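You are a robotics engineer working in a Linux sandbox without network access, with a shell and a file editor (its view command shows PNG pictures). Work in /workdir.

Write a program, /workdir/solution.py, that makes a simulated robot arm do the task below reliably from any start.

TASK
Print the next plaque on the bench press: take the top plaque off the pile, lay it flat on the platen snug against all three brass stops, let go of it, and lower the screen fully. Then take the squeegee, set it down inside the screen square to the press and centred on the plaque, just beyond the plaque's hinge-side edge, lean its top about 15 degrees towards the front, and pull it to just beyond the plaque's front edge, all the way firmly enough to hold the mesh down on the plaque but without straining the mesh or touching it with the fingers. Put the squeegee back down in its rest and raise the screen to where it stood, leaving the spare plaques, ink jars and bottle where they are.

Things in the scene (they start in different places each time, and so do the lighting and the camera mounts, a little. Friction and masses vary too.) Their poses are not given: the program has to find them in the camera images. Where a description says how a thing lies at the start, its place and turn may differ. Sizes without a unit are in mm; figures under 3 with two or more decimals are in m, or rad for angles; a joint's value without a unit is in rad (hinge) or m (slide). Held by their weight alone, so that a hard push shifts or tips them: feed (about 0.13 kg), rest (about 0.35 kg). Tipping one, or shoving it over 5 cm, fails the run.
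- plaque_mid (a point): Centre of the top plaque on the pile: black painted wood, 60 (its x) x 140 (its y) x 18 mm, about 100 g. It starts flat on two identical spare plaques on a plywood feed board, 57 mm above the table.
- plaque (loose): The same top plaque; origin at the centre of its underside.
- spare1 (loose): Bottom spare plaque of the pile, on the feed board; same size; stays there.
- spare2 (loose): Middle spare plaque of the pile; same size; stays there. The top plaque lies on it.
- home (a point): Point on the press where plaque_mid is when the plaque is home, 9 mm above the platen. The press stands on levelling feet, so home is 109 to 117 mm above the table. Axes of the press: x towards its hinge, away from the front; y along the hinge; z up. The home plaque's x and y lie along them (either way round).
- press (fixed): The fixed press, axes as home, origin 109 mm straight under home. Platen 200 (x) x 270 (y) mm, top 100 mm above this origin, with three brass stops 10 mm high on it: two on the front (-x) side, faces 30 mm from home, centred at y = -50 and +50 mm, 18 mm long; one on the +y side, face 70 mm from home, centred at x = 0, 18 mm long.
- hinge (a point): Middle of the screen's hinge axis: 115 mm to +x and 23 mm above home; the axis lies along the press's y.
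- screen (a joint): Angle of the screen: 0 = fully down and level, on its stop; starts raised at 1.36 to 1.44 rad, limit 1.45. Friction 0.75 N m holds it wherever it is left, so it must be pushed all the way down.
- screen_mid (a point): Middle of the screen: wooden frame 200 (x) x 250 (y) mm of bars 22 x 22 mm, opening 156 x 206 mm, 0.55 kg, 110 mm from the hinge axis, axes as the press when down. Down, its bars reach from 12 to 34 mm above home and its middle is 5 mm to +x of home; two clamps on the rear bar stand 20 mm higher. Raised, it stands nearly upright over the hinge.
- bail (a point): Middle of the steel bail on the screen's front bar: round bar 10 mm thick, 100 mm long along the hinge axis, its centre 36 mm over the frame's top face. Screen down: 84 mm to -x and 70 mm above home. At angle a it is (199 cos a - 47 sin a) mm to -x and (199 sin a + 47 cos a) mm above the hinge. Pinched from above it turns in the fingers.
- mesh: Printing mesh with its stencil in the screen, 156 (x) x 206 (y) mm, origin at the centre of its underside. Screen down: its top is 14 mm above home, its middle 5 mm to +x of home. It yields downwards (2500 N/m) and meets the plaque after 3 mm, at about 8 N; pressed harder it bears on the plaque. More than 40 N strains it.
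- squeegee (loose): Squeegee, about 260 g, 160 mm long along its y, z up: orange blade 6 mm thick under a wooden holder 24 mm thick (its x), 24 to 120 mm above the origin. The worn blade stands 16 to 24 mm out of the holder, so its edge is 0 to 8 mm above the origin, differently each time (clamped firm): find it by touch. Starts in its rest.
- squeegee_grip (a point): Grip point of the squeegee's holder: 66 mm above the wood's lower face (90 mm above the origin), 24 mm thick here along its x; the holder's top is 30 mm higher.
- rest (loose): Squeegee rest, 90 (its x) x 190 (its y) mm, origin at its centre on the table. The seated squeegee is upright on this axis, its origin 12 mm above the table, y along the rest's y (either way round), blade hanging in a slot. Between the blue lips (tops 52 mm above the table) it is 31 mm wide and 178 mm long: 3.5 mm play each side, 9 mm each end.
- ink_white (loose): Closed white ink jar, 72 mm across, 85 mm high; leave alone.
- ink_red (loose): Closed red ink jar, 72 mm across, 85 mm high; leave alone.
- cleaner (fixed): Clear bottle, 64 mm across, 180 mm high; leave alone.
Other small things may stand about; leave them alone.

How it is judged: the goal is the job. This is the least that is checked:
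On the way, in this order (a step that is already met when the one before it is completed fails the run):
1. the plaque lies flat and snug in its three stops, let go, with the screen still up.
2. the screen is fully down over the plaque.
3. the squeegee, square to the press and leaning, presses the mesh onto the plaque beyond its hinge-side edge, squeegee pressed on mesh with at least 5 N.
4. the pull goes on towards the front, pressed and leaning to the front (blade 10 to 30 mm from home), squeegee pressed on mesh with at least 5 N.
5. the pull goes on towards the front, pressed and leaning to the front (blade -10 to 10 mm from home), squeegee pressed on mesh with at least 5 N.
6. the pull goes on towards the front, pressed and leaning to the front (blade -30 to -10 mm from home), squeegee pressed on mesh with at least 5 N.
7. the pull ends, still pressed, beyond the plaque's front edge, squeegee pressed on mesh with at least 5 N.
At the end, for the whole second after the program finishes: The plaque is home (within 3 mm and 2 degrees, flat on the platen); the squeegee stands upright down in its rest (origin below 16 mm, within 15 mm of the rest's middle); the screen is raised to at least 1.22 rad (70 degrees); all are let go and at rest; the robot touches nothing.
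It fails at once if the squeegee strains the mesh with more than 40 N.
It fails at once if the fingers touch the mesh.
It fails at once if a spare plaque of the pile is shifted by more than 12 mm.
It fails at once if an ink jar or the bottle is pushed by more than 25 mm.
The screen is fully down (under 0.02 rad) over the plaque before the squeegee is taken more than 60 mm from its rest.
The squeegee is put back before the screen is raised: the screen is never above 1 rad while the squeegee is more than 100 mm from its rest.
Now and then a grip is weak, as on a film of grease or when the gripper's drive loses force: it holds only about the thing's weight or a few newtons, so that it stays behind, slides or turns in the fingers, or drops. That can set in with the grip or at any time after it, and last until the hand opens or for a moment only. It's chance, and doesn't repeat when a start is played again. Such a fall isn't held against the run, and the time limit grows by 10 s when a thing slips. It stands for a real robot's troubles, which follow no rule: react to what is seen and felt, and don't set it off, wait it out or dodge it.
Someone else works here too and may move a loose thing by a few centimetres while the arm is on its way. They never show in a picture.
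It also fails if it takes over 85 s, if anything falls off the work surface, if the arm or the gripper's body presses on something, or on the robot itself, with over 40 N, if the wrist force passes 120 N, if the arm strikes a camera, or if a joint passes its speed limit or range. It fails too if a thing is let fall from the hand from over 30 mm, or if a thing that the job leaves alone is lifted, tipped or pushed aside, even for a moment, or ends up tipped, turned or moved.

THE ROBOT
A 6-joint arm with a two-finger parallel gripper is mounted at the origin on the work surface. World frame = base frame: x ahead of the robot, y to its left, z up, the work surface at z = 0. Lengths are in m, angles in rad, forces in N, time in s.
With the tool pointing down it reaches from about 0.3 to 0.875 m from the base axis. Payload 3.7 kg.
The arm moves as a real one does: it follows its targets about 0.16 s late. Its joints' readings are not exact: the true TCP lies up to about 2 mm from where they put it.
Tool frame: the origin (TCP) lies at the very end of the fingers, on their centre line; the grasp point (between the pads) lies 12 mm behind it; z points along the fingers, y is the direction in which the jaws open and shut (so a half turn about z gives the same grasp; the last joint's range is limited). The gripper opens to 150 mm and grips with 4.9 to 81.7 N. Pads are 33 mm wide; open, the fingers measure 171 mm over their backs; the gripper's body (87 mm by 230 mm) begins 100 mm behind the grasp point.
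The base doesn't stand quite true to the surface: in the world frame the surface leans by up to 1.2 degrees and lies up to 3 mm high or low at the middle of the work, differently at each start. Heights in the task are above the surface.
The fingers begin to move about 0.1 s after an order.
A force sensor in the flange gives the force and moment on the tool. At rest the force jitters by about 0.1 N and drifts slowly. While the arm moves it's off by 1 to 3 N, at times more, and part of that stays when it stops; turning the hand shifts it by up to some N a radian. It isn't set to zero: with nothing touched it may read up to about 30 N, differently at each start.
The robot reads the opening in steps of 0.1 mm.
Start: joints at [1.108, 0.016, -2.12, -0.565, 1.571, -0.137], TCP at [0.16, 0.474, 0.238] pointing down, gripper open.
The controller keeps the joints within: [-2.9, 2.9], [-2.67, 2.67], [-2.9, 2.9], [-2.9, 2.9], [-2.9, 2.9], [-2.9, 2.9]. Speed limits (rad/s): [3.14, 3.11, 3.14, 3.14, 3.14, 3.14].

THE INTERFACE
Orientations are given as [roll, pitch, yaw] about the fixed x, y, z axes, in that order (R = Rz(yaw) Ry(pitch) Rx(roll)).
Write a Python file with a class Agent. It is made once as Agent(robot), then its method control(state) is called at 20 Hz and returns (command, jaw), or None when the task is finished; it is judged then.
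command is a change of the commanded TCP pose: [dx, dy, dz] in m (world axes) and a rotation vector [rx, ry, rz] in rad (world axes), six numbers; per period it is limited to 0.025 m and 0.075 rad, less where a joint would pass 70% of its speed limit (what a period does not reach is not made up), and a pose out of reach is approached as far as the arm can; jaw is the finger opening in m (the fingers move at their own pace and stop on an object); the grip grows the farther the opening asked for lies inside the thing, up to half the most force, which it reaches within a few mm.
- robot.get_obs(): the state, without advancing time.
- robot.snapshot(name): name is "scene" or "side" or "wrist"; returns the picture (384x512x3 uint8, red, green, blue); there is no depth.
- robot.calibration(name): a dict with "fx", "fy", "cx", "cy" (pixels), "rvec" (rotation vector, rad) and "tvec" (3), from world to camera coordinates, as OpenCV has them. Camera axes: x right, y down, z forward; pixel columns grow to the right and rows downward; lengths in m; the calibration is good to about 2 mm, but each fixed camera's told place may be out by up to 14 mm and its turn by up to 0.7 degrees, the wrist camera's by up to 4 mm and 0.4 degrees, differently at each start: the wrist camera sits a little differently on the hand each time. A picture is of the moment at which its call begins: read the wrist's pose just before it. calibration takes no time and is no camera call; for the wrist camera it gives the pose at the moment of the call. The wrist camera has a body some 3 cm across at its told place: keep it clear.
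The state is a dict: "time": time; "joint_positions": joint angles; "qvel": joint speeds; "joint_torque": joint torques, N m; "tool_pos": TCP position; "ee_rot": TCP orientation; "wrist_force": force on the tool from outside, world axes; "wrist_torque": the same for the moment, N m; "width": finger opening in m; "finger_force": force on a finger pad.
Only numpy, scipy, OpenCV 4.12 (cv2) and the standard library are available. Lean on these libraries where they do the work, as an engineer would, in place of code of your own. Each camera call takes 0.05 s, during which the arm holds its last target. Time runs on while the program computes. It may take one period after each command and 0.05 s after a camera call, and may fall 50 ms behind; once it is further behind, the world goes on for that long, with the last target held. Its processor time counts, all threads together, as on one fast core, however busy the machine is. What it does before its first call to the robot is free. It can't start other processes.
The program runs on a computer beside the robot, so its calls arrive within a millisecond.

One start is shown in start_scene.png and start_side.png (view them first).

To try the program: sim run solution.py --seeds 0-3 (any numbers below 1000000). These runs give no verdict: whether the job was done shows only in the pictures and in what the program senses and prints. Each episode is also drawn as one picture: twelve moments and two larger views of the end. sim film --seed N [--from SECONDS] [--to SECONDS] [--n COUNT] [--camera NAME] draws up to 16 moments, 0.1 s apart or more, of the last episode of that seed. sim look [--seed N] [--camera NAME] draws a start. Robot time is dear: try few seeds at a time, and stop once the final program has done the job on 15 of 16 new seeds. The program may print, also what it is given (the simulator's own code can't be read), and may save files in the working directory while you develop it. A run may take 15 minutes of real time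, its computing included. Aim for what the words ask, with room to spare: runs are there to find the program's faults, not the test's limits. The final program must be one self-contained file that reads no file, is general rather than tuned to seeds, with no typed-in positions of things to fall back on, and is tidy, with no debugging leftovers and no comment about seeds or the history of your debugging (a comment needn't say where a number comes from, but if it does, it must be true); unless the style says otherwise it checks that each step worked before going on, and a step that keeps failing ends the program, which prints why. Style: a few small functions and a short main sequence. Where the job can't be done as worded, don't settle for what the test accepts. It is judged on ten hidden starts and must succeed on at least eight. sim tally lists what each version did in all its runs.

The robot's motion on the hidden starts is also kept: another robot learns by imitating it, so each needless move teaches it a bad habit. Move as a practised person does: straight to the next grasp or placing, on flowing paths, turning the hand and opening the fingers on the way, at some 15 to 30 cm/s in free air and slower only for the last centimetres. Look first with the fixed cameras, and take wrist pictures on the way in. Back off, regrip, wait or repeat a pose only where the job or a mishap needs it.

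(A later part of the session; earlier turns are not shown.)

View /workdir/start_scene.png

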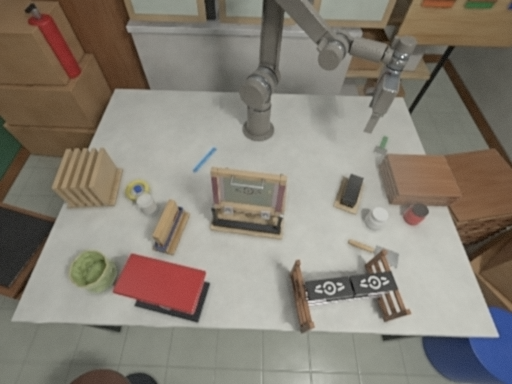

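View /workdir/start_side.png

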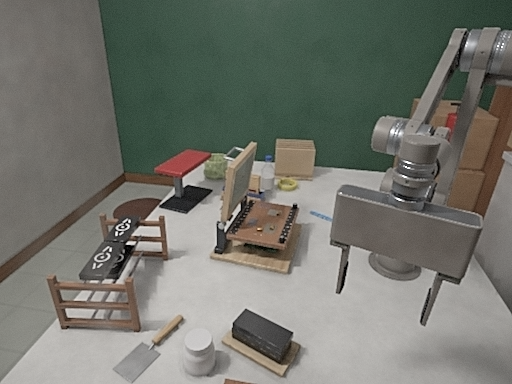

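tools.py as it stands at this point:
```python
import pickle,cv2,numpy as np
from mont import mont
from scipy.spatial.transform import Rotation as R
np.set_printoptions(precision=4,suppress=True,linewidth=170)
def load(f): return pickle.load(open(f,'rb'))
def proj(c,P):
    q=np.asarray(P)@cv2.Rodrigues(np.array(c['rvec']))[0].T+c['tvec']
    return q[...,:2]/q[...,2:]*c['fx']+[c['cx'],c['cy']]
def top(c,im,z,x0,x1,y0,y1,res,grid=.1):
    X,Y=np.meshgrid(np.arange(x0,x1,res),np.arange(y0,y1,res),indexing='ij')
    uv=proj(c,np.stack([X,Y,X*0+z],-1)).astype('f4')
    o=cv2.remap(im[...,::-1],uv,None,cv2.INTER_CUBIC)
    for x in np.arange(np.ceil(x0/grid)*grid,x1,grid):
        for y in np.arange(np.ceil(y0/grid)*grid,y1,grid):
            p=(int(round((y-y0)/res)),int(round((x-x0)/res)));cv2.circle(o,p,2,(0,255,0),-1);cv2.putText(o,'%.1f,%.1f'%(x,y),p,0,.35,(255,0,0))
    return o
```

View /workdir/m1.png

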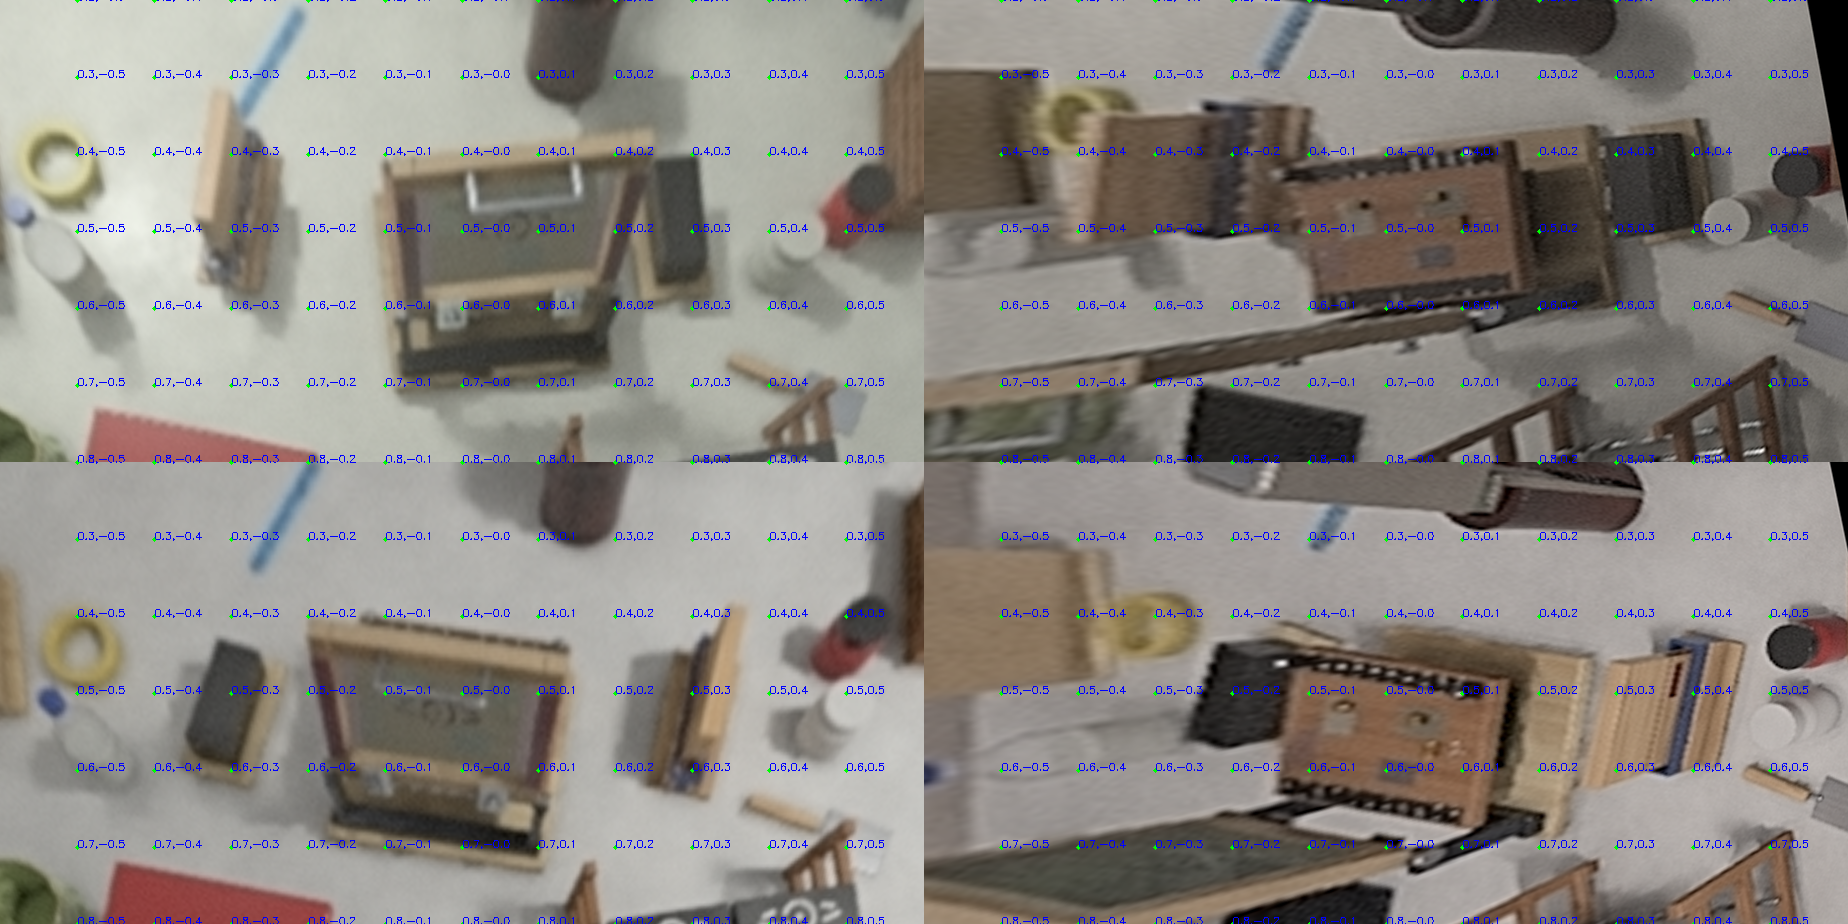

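```bash
cd /workdir; cat > p2.py <<'E'
import numpy as np,pickle
from scipy.spatial.transform import Rotation as R
np.set_printoptions(precision=4,suppress=True,linewidth=170)
def hand(yaw,t=0): return R.from_euler('z',yaw,degrees=True)*R.from_euler('y',-t,degrees=True)*R.from_euler('x',np.pi)
class Agent:
    def __init__(s,r):
        s.r=r; s.g=s.main(); s.out=[]
    def control(s,st):
        s.st=st; return next(s.g,None)
    def go(s,p,rot,jaw=.15):
        p=np.array(p);dp=p-s.p;dr=(rot*s.R.inv()).as_rotvec()
        n=int(max(np.linalg.norm(dp)/.25,np.linalg.norm(dr)/.8,.4)*20)
        u=np.diff((1-np.cos(np.linspace(0,np.pi,n+1)))/2)
        for k in u: yield np.r_[dp*k,dr*k],jaw
        s.p,s.R=p,rot
        for k in range(9): yield np.zeros(6),jaw
        print(s.st['time'],s.st['tool_pos']-p,(R.from_euler('xyz',s.st['ee_rot'])*rot.inv()).as_rotvec(),s.st['joint_positions'],s.st['wrist_force'])
        s.out.append((s.r.get_obs(),s.r.calibration('wrist'),s.r.snapshot('wrist')))
    def main(s):
        s.p=s.st['tool_pos'];s.R=R.from_euler('xyz',s.st['ee_rot'])
        seed=[k for k in (2,8) if abs(pickle.load(open(f'd/start{k}.pkl','rb'))['scene'][0]['tvec'][2]-s.r.calibration('scene')['tvec'][2])<1e-7][0]
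        if seed==2:
            yield from s.go([.52,.3,.24],hand(80));yield from s.go([.52,.3,.17],hand(80),.08)
            yield from s.go([.45,.15,.25],hand(-9,18))
            yield from s.go([.50,-.02,.24],hand(-9,18));yield from s.go([.535,-.025,.16],hand(-9,18))
            yield from s.go([.45,-.02,.3],hand(-9,18))
            yield from s.go([.48,-.02,.42],hand(0,18))
            yield from s.go([.65,-.04,.40],hand(81,0),.04)
            yield from s.go([.515,-.305,.4],hand(72,16));yield from s.go([.515,-.305,.18],hand(72,16));yield from s.go([.515,-.305,.11],hand(72,16))
        else:
            yield from s.go([.485,.29,.2],hand(97));yield from s.go([.485,.28,.11],hand(97))
            yield from s.go([.42,.28,.25],hand(60));yield from s.go([.40,.15,.25],hand(7,18))
            yield from s.go([.45,.03,.24],hand(7,18));yield from s.go([.48,.035,.16],hand(7,18))
        pickle.dump(s.out,open(f'd/w{seed}.pkl','wb'))
E
sim run p2.py --seeds 2; sim run p2.py --seeds 8;python3 - <<'E'
from tools import *
a=load('d/w2.pkl');b=load('d/w8.pkl')
mont([x[2][...,::-1] for x in [a[i] for i in (0,1,3,4,6,7,9,10)]+[b[i] for i in (0,1,4,5)]],3,'m1.png',1.3)
E
```

View /workdir/m1.png

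```text
seed 2: ran (17.1 s)
  peaks (forces smoothed over 0.04 s; joint_speed as a share of its limit): {'wrist_N': 2.46, 'joint_speed': 0.49}
  printed:
    2.0 [-0.0003  0.0009  0.001 ] [ 0.0018 -0.0009  0.0009] [ 0.4104  0.2407 -1.8447 -0.5161  1.5721 -0.9868] [-0.7692 -1.7359 -9.2966]
    2.9 [0.0007 0.0007 0.0017] [ 0.0023 -0.0019  0.0001] [ 0.4094  0.3448 -1.9557 -0.7323  1.5721 -0.9869] [-0.1332 -2.0274 -8.4721]
    5.35 [0.0004 0.0006 0.0007] [-0.0003 -0.0017  0.0002] [ 0.2508 -0.0839 -2.4622 -1.099   1.4472  0.3895] [-2.0383 -2.4826 -8.7066]
    6.55 [-0.      0.0014  0.001 ] [-0.0006 -0.0022  0.0013] [-0.1775 -0.001  -2.454  -1.1986  1.5773 -0.0208] [-2.0828 -3.0915 -9.0379]
    7.45 [0.0008 0.0003 0.002 ] [-0.0007 -0.0041 -0.0001] [-0.1767  0.3343 -2.4742 -1.5559  1.5768 -0.0186] [-2.5497 -2.5906 -8.8086]
    8.6 [ 0.0001  0.0007 -0.0001] [-0.0004 -0.0006  0.0002] [-0.2036 -0.2896 -2.4278 -0.8819  1.585  -0.0446] [-1.3955 -3.3509 -8.8273]
    9.55 [-0.0002  0.0006 -0.0009] [ 0.0003  0.0006 -0.0003] [-0.2228 -0.3356 -2.0562 -0.4561  1.6392 -0.2119] [-2.0924 -3.2571 -8.6729]
    11.85 [0.     0.0004 0.0011] [ 0.0019 -0.001  -0.0005] [-0.1667  0.2628 -1.3028  0.0045  1.5728 -1.5799] [ 0.0031 -2.2579 -8.4014]
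    13.5 [0.0007 0.0015 0.0009] [ 0.0013 -0.001   0.0016] [-0.7635  0.1889 -1.3501  0.1563  1.8231 -2.0376] [-0.3093 -2.2298 -8.4218]
    14.85 [0.0006 0.0002 0.0017] [ 0.0006 -0.0019 -0.0001] [-0.7652  0.3449 -1.8535 -0.5041  1.8233 -2.0377] [-0.325  -2.2357 -8.9645]
    15.75 [0.0008 0.     0.0019] [ 0.0003 -0.0023 -0.0001] [-0.7653  0.4638 -1.9427 -0.7128  1.8233 -2.0378] [-0.8851 -1.9834 -8.3448]
seed 2 drawn, picture: /workdir/pics/film_34_2.png
1 run
seed 8: ran (9.1 s)
  peaks (forces smoothed over 0.04 s; joint_speed as a share of its limit): {'wrist_N': 2.16, 'joint_speed': 0.48}
  printed:
    1.95 [-0.0003  0.0009  0.0009] [ 0.0018 -0.0003  0.0009] [ 0.4189  0.2225 -2.0166 -0.6693  1.5723 -1.275 ] [1.52   0.2462 5.4041]
    2.85 [0.001  0.0009 0.0018] [ 0.0024 -0.002   0.0002] [ 0.4016  0.3951 -2.1493 -0.9764  1.5723 -1.2916] [ 1.2231 -0.9476  5.2043]
    4.15 [ 0.0002  0.0002 -0.0002] [ 0.001   0.0002 -0.0001] [ 0.4521  0.0117 -2.0837 -0.5248  1.5718 -0.5951] [-0.8813  0.741   4.7354]
    5.85 [0.0004 0.0008 0.0008] [ 0.     -0.0017  0.0008] [ 0.22   -0.2312 -2.5872 -1.0997  1.5405  0.0922] [-2.3541  4.955   3.2261]
    6.85 [-0.0001  0.0015  0.001 ] [-0.0002 -0.0025  0.0015] [-0.1305 -0.1421 -2.5666 -1.1608  1.6487 -0.2422] [-2.6511  4.8442  3.3123]
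    7.75 [0.0008 0.0003 0.0017] [-0.0001 -0.0037 -0.0001] [-0.1102  0.2588 -2.6325 -1.6305  1.6423 -0.2212] [-2.3905  5.1957  3.8185]
seed 8 drawn, picture: /workdir/pics/film_35_8.png
1 run
```

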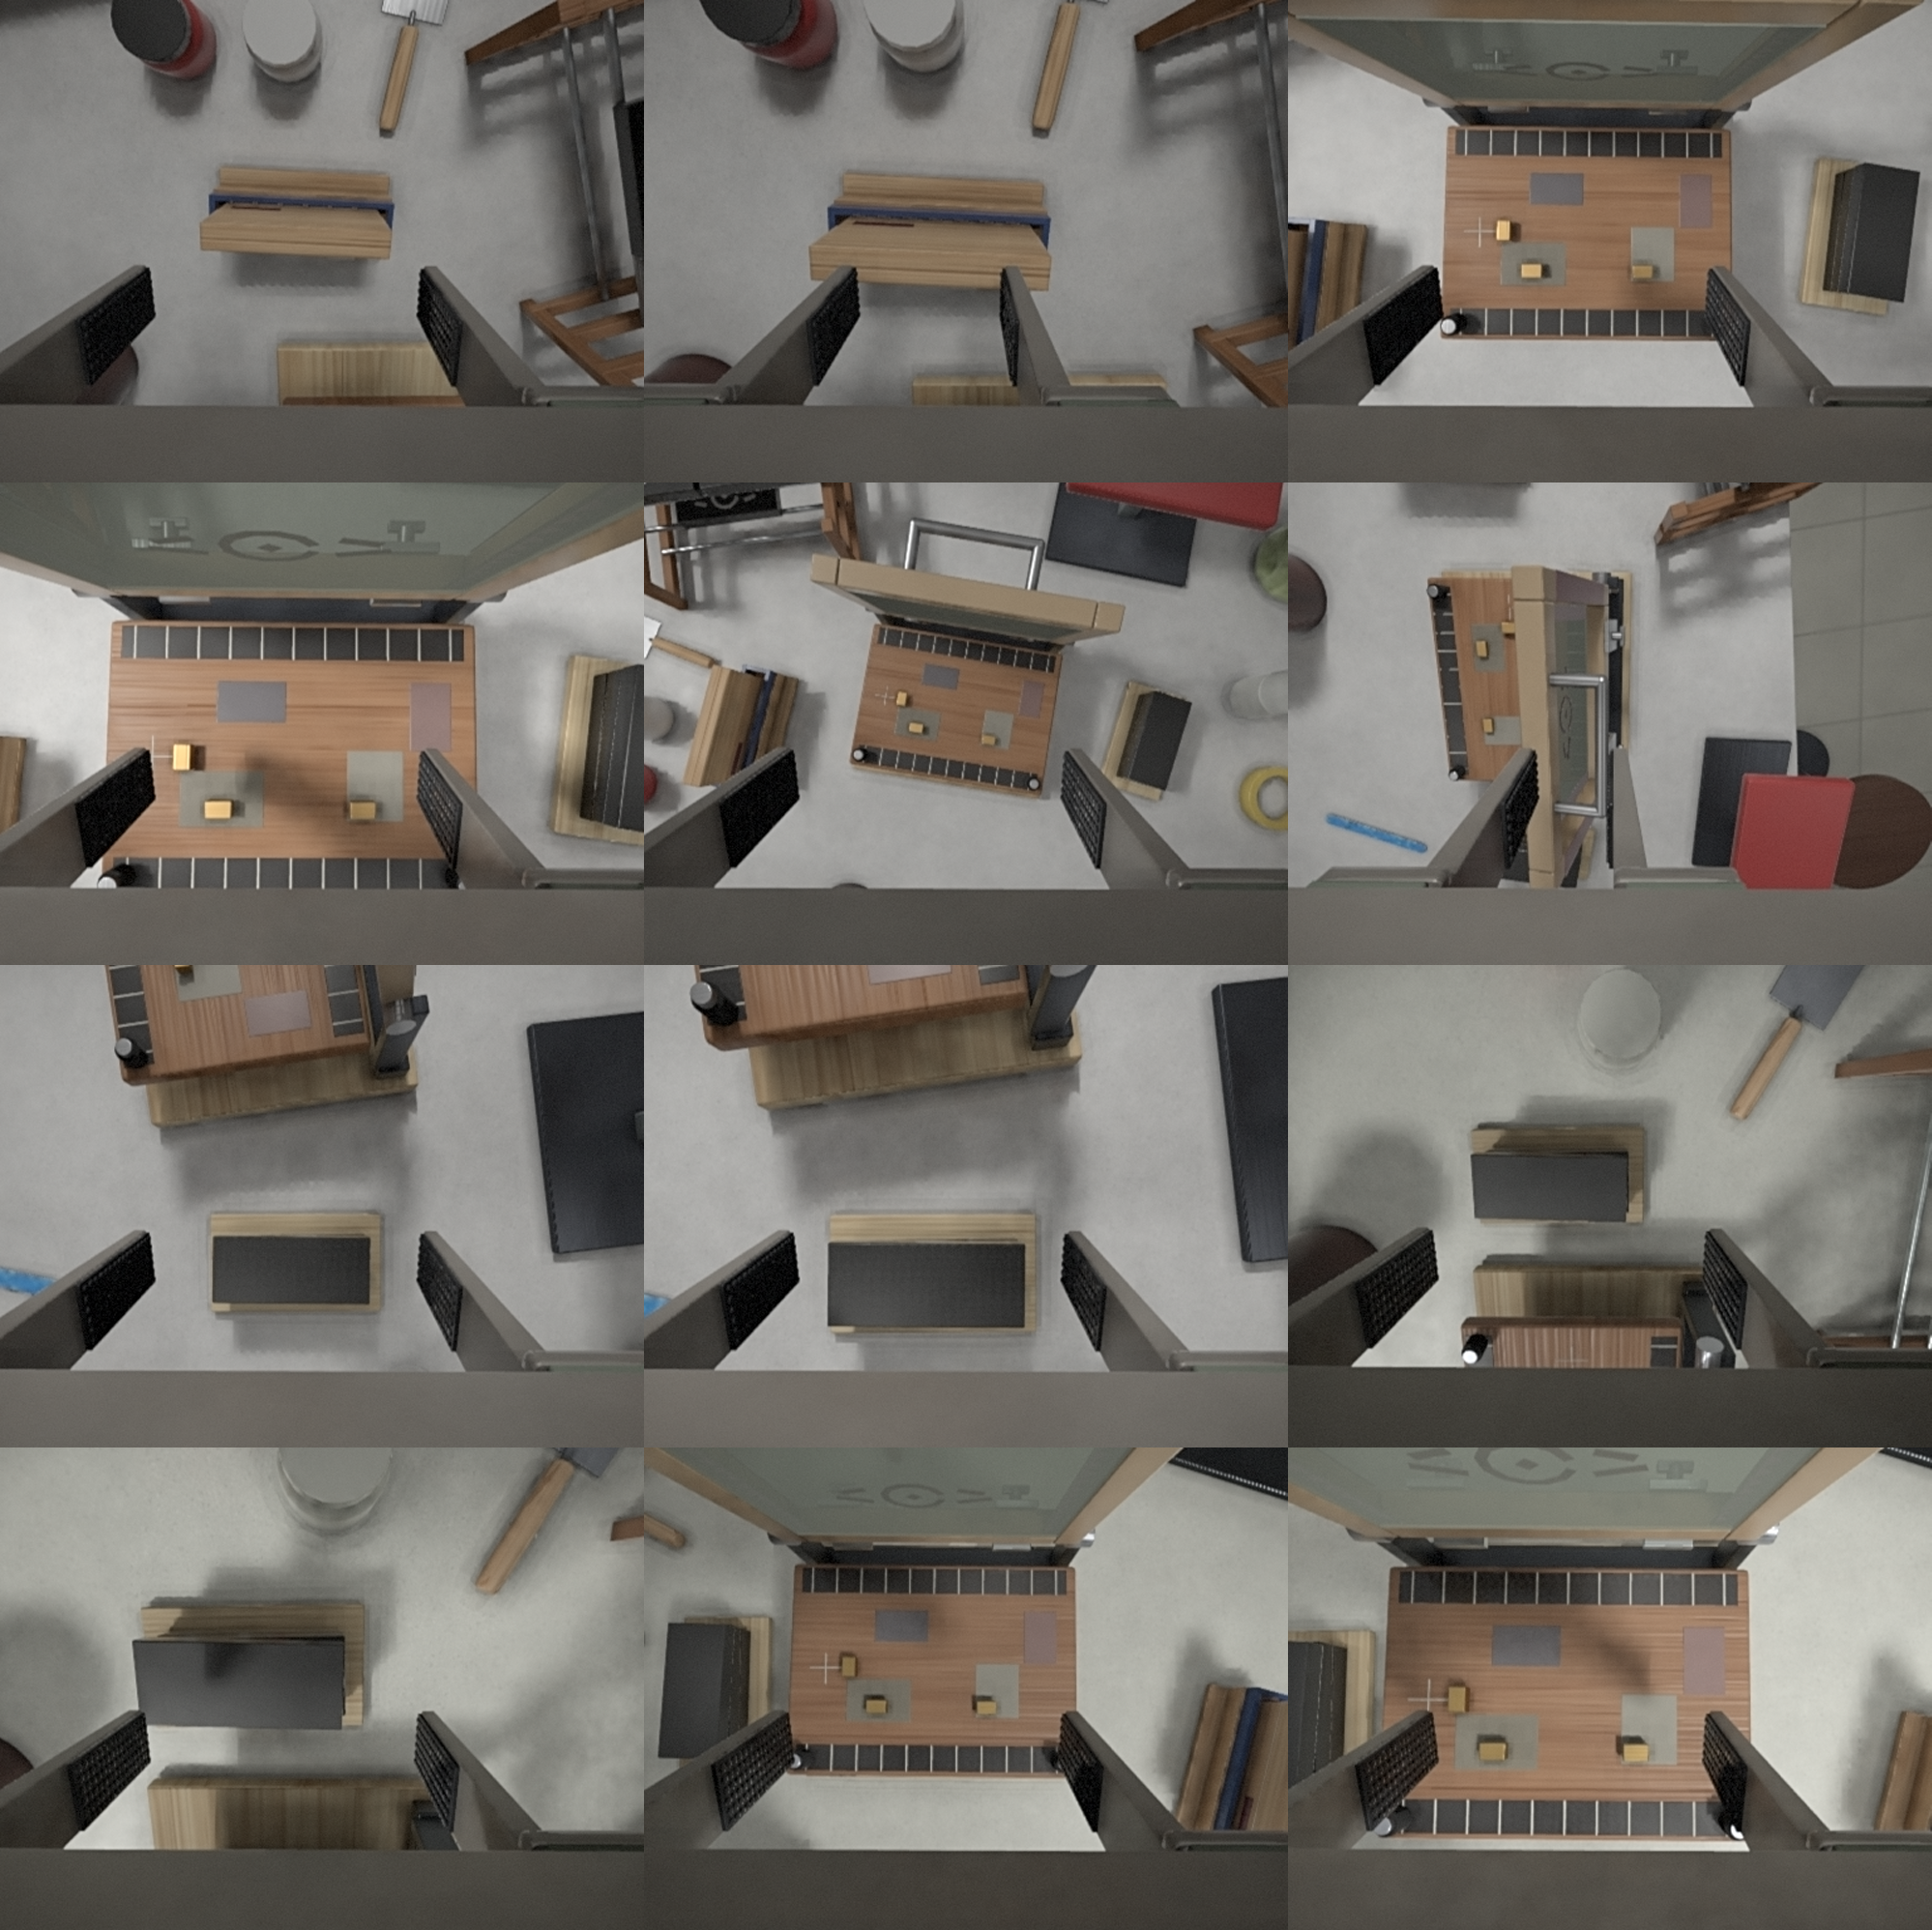

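```bash
cd /workdir; python3 - <<'E'
from tools import *
a=load('d/w2.pkl');b=load('d/w8.pkl')
def rect(v,x,y,z,yaw,hx,hy,res=.00035):
    X,Y=np.meshgrid(np.arange(-hx,hx,res),np.arange(-hy,hy,res),indexing='ij')
    P=R.from_euler('z',yaw,degrees=True).apply(np.stack([X,Y,X*0],-1).reshape(-1,3))+[x,y,z]
    o=cv2.remap(v[2][...,::-1],proj(v[1],P).reshape(*X.shape,2).astype('f4'),None,cv2.INTER_CUBIC)
    for i in range(-200,201,10):
        for j in range(-200,201,10):
            cv2.circle(o,(int(round((j/1e3+hy)/res)),int(round((i/1e3+hx)/res))),2 if i%50==0 and j%50==0 else 0,(0,255,0),-1)
    return o
mont([rect(a[3],.555,-.025,.104,-9,.12,.16),rect(a[10],.515,-.305,.012,72,.12,.16),rect(a[0],.52,.3,.052,80,.12,.16),rect(a[6],.52,.3,.052,80,.12,.16)],2,'m1.png')
D=[load(f'd/start{i}.pkl') for i in range(16)]
d=D[3];im=cv2.resize(np.median([x['wrist'][1] for x in D],0).astype('u1')[...,::-1],None,fx=4,fy=4,interpolation=cv2.INTER_CUBIC)
Rt=R.from_euler('xyz',d['st']['ee_rot'])
def ln(p,q):
    u=(proj(d['wrist'][0],Rt.apply(np.array([p,q])/1e3)+d['st']['tool_pos'])+.5)*4-.5
    cv2.line(im,tuple(u[0].round().astype(int)),tuple(u[1].round().astype(int)),(0,255,0))
for s in(-1,1):
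    ln((16.5,s*75,0),(-16.5,s*75,0));ln((-16.5,s*75,0),(-16.5,s*75,-100));ln((16.5,s*85.5,0),(16.5,s*85.5,-100));ln((16.5,s*75,0),(16.5,s*85.5,0))
ln((43.5,-50,-112),(43.5,50,-112))
cv2.imwrite('m2.png',im[750:1400])
E
```

View /workdir/m1.png

View /workdir/m2.png

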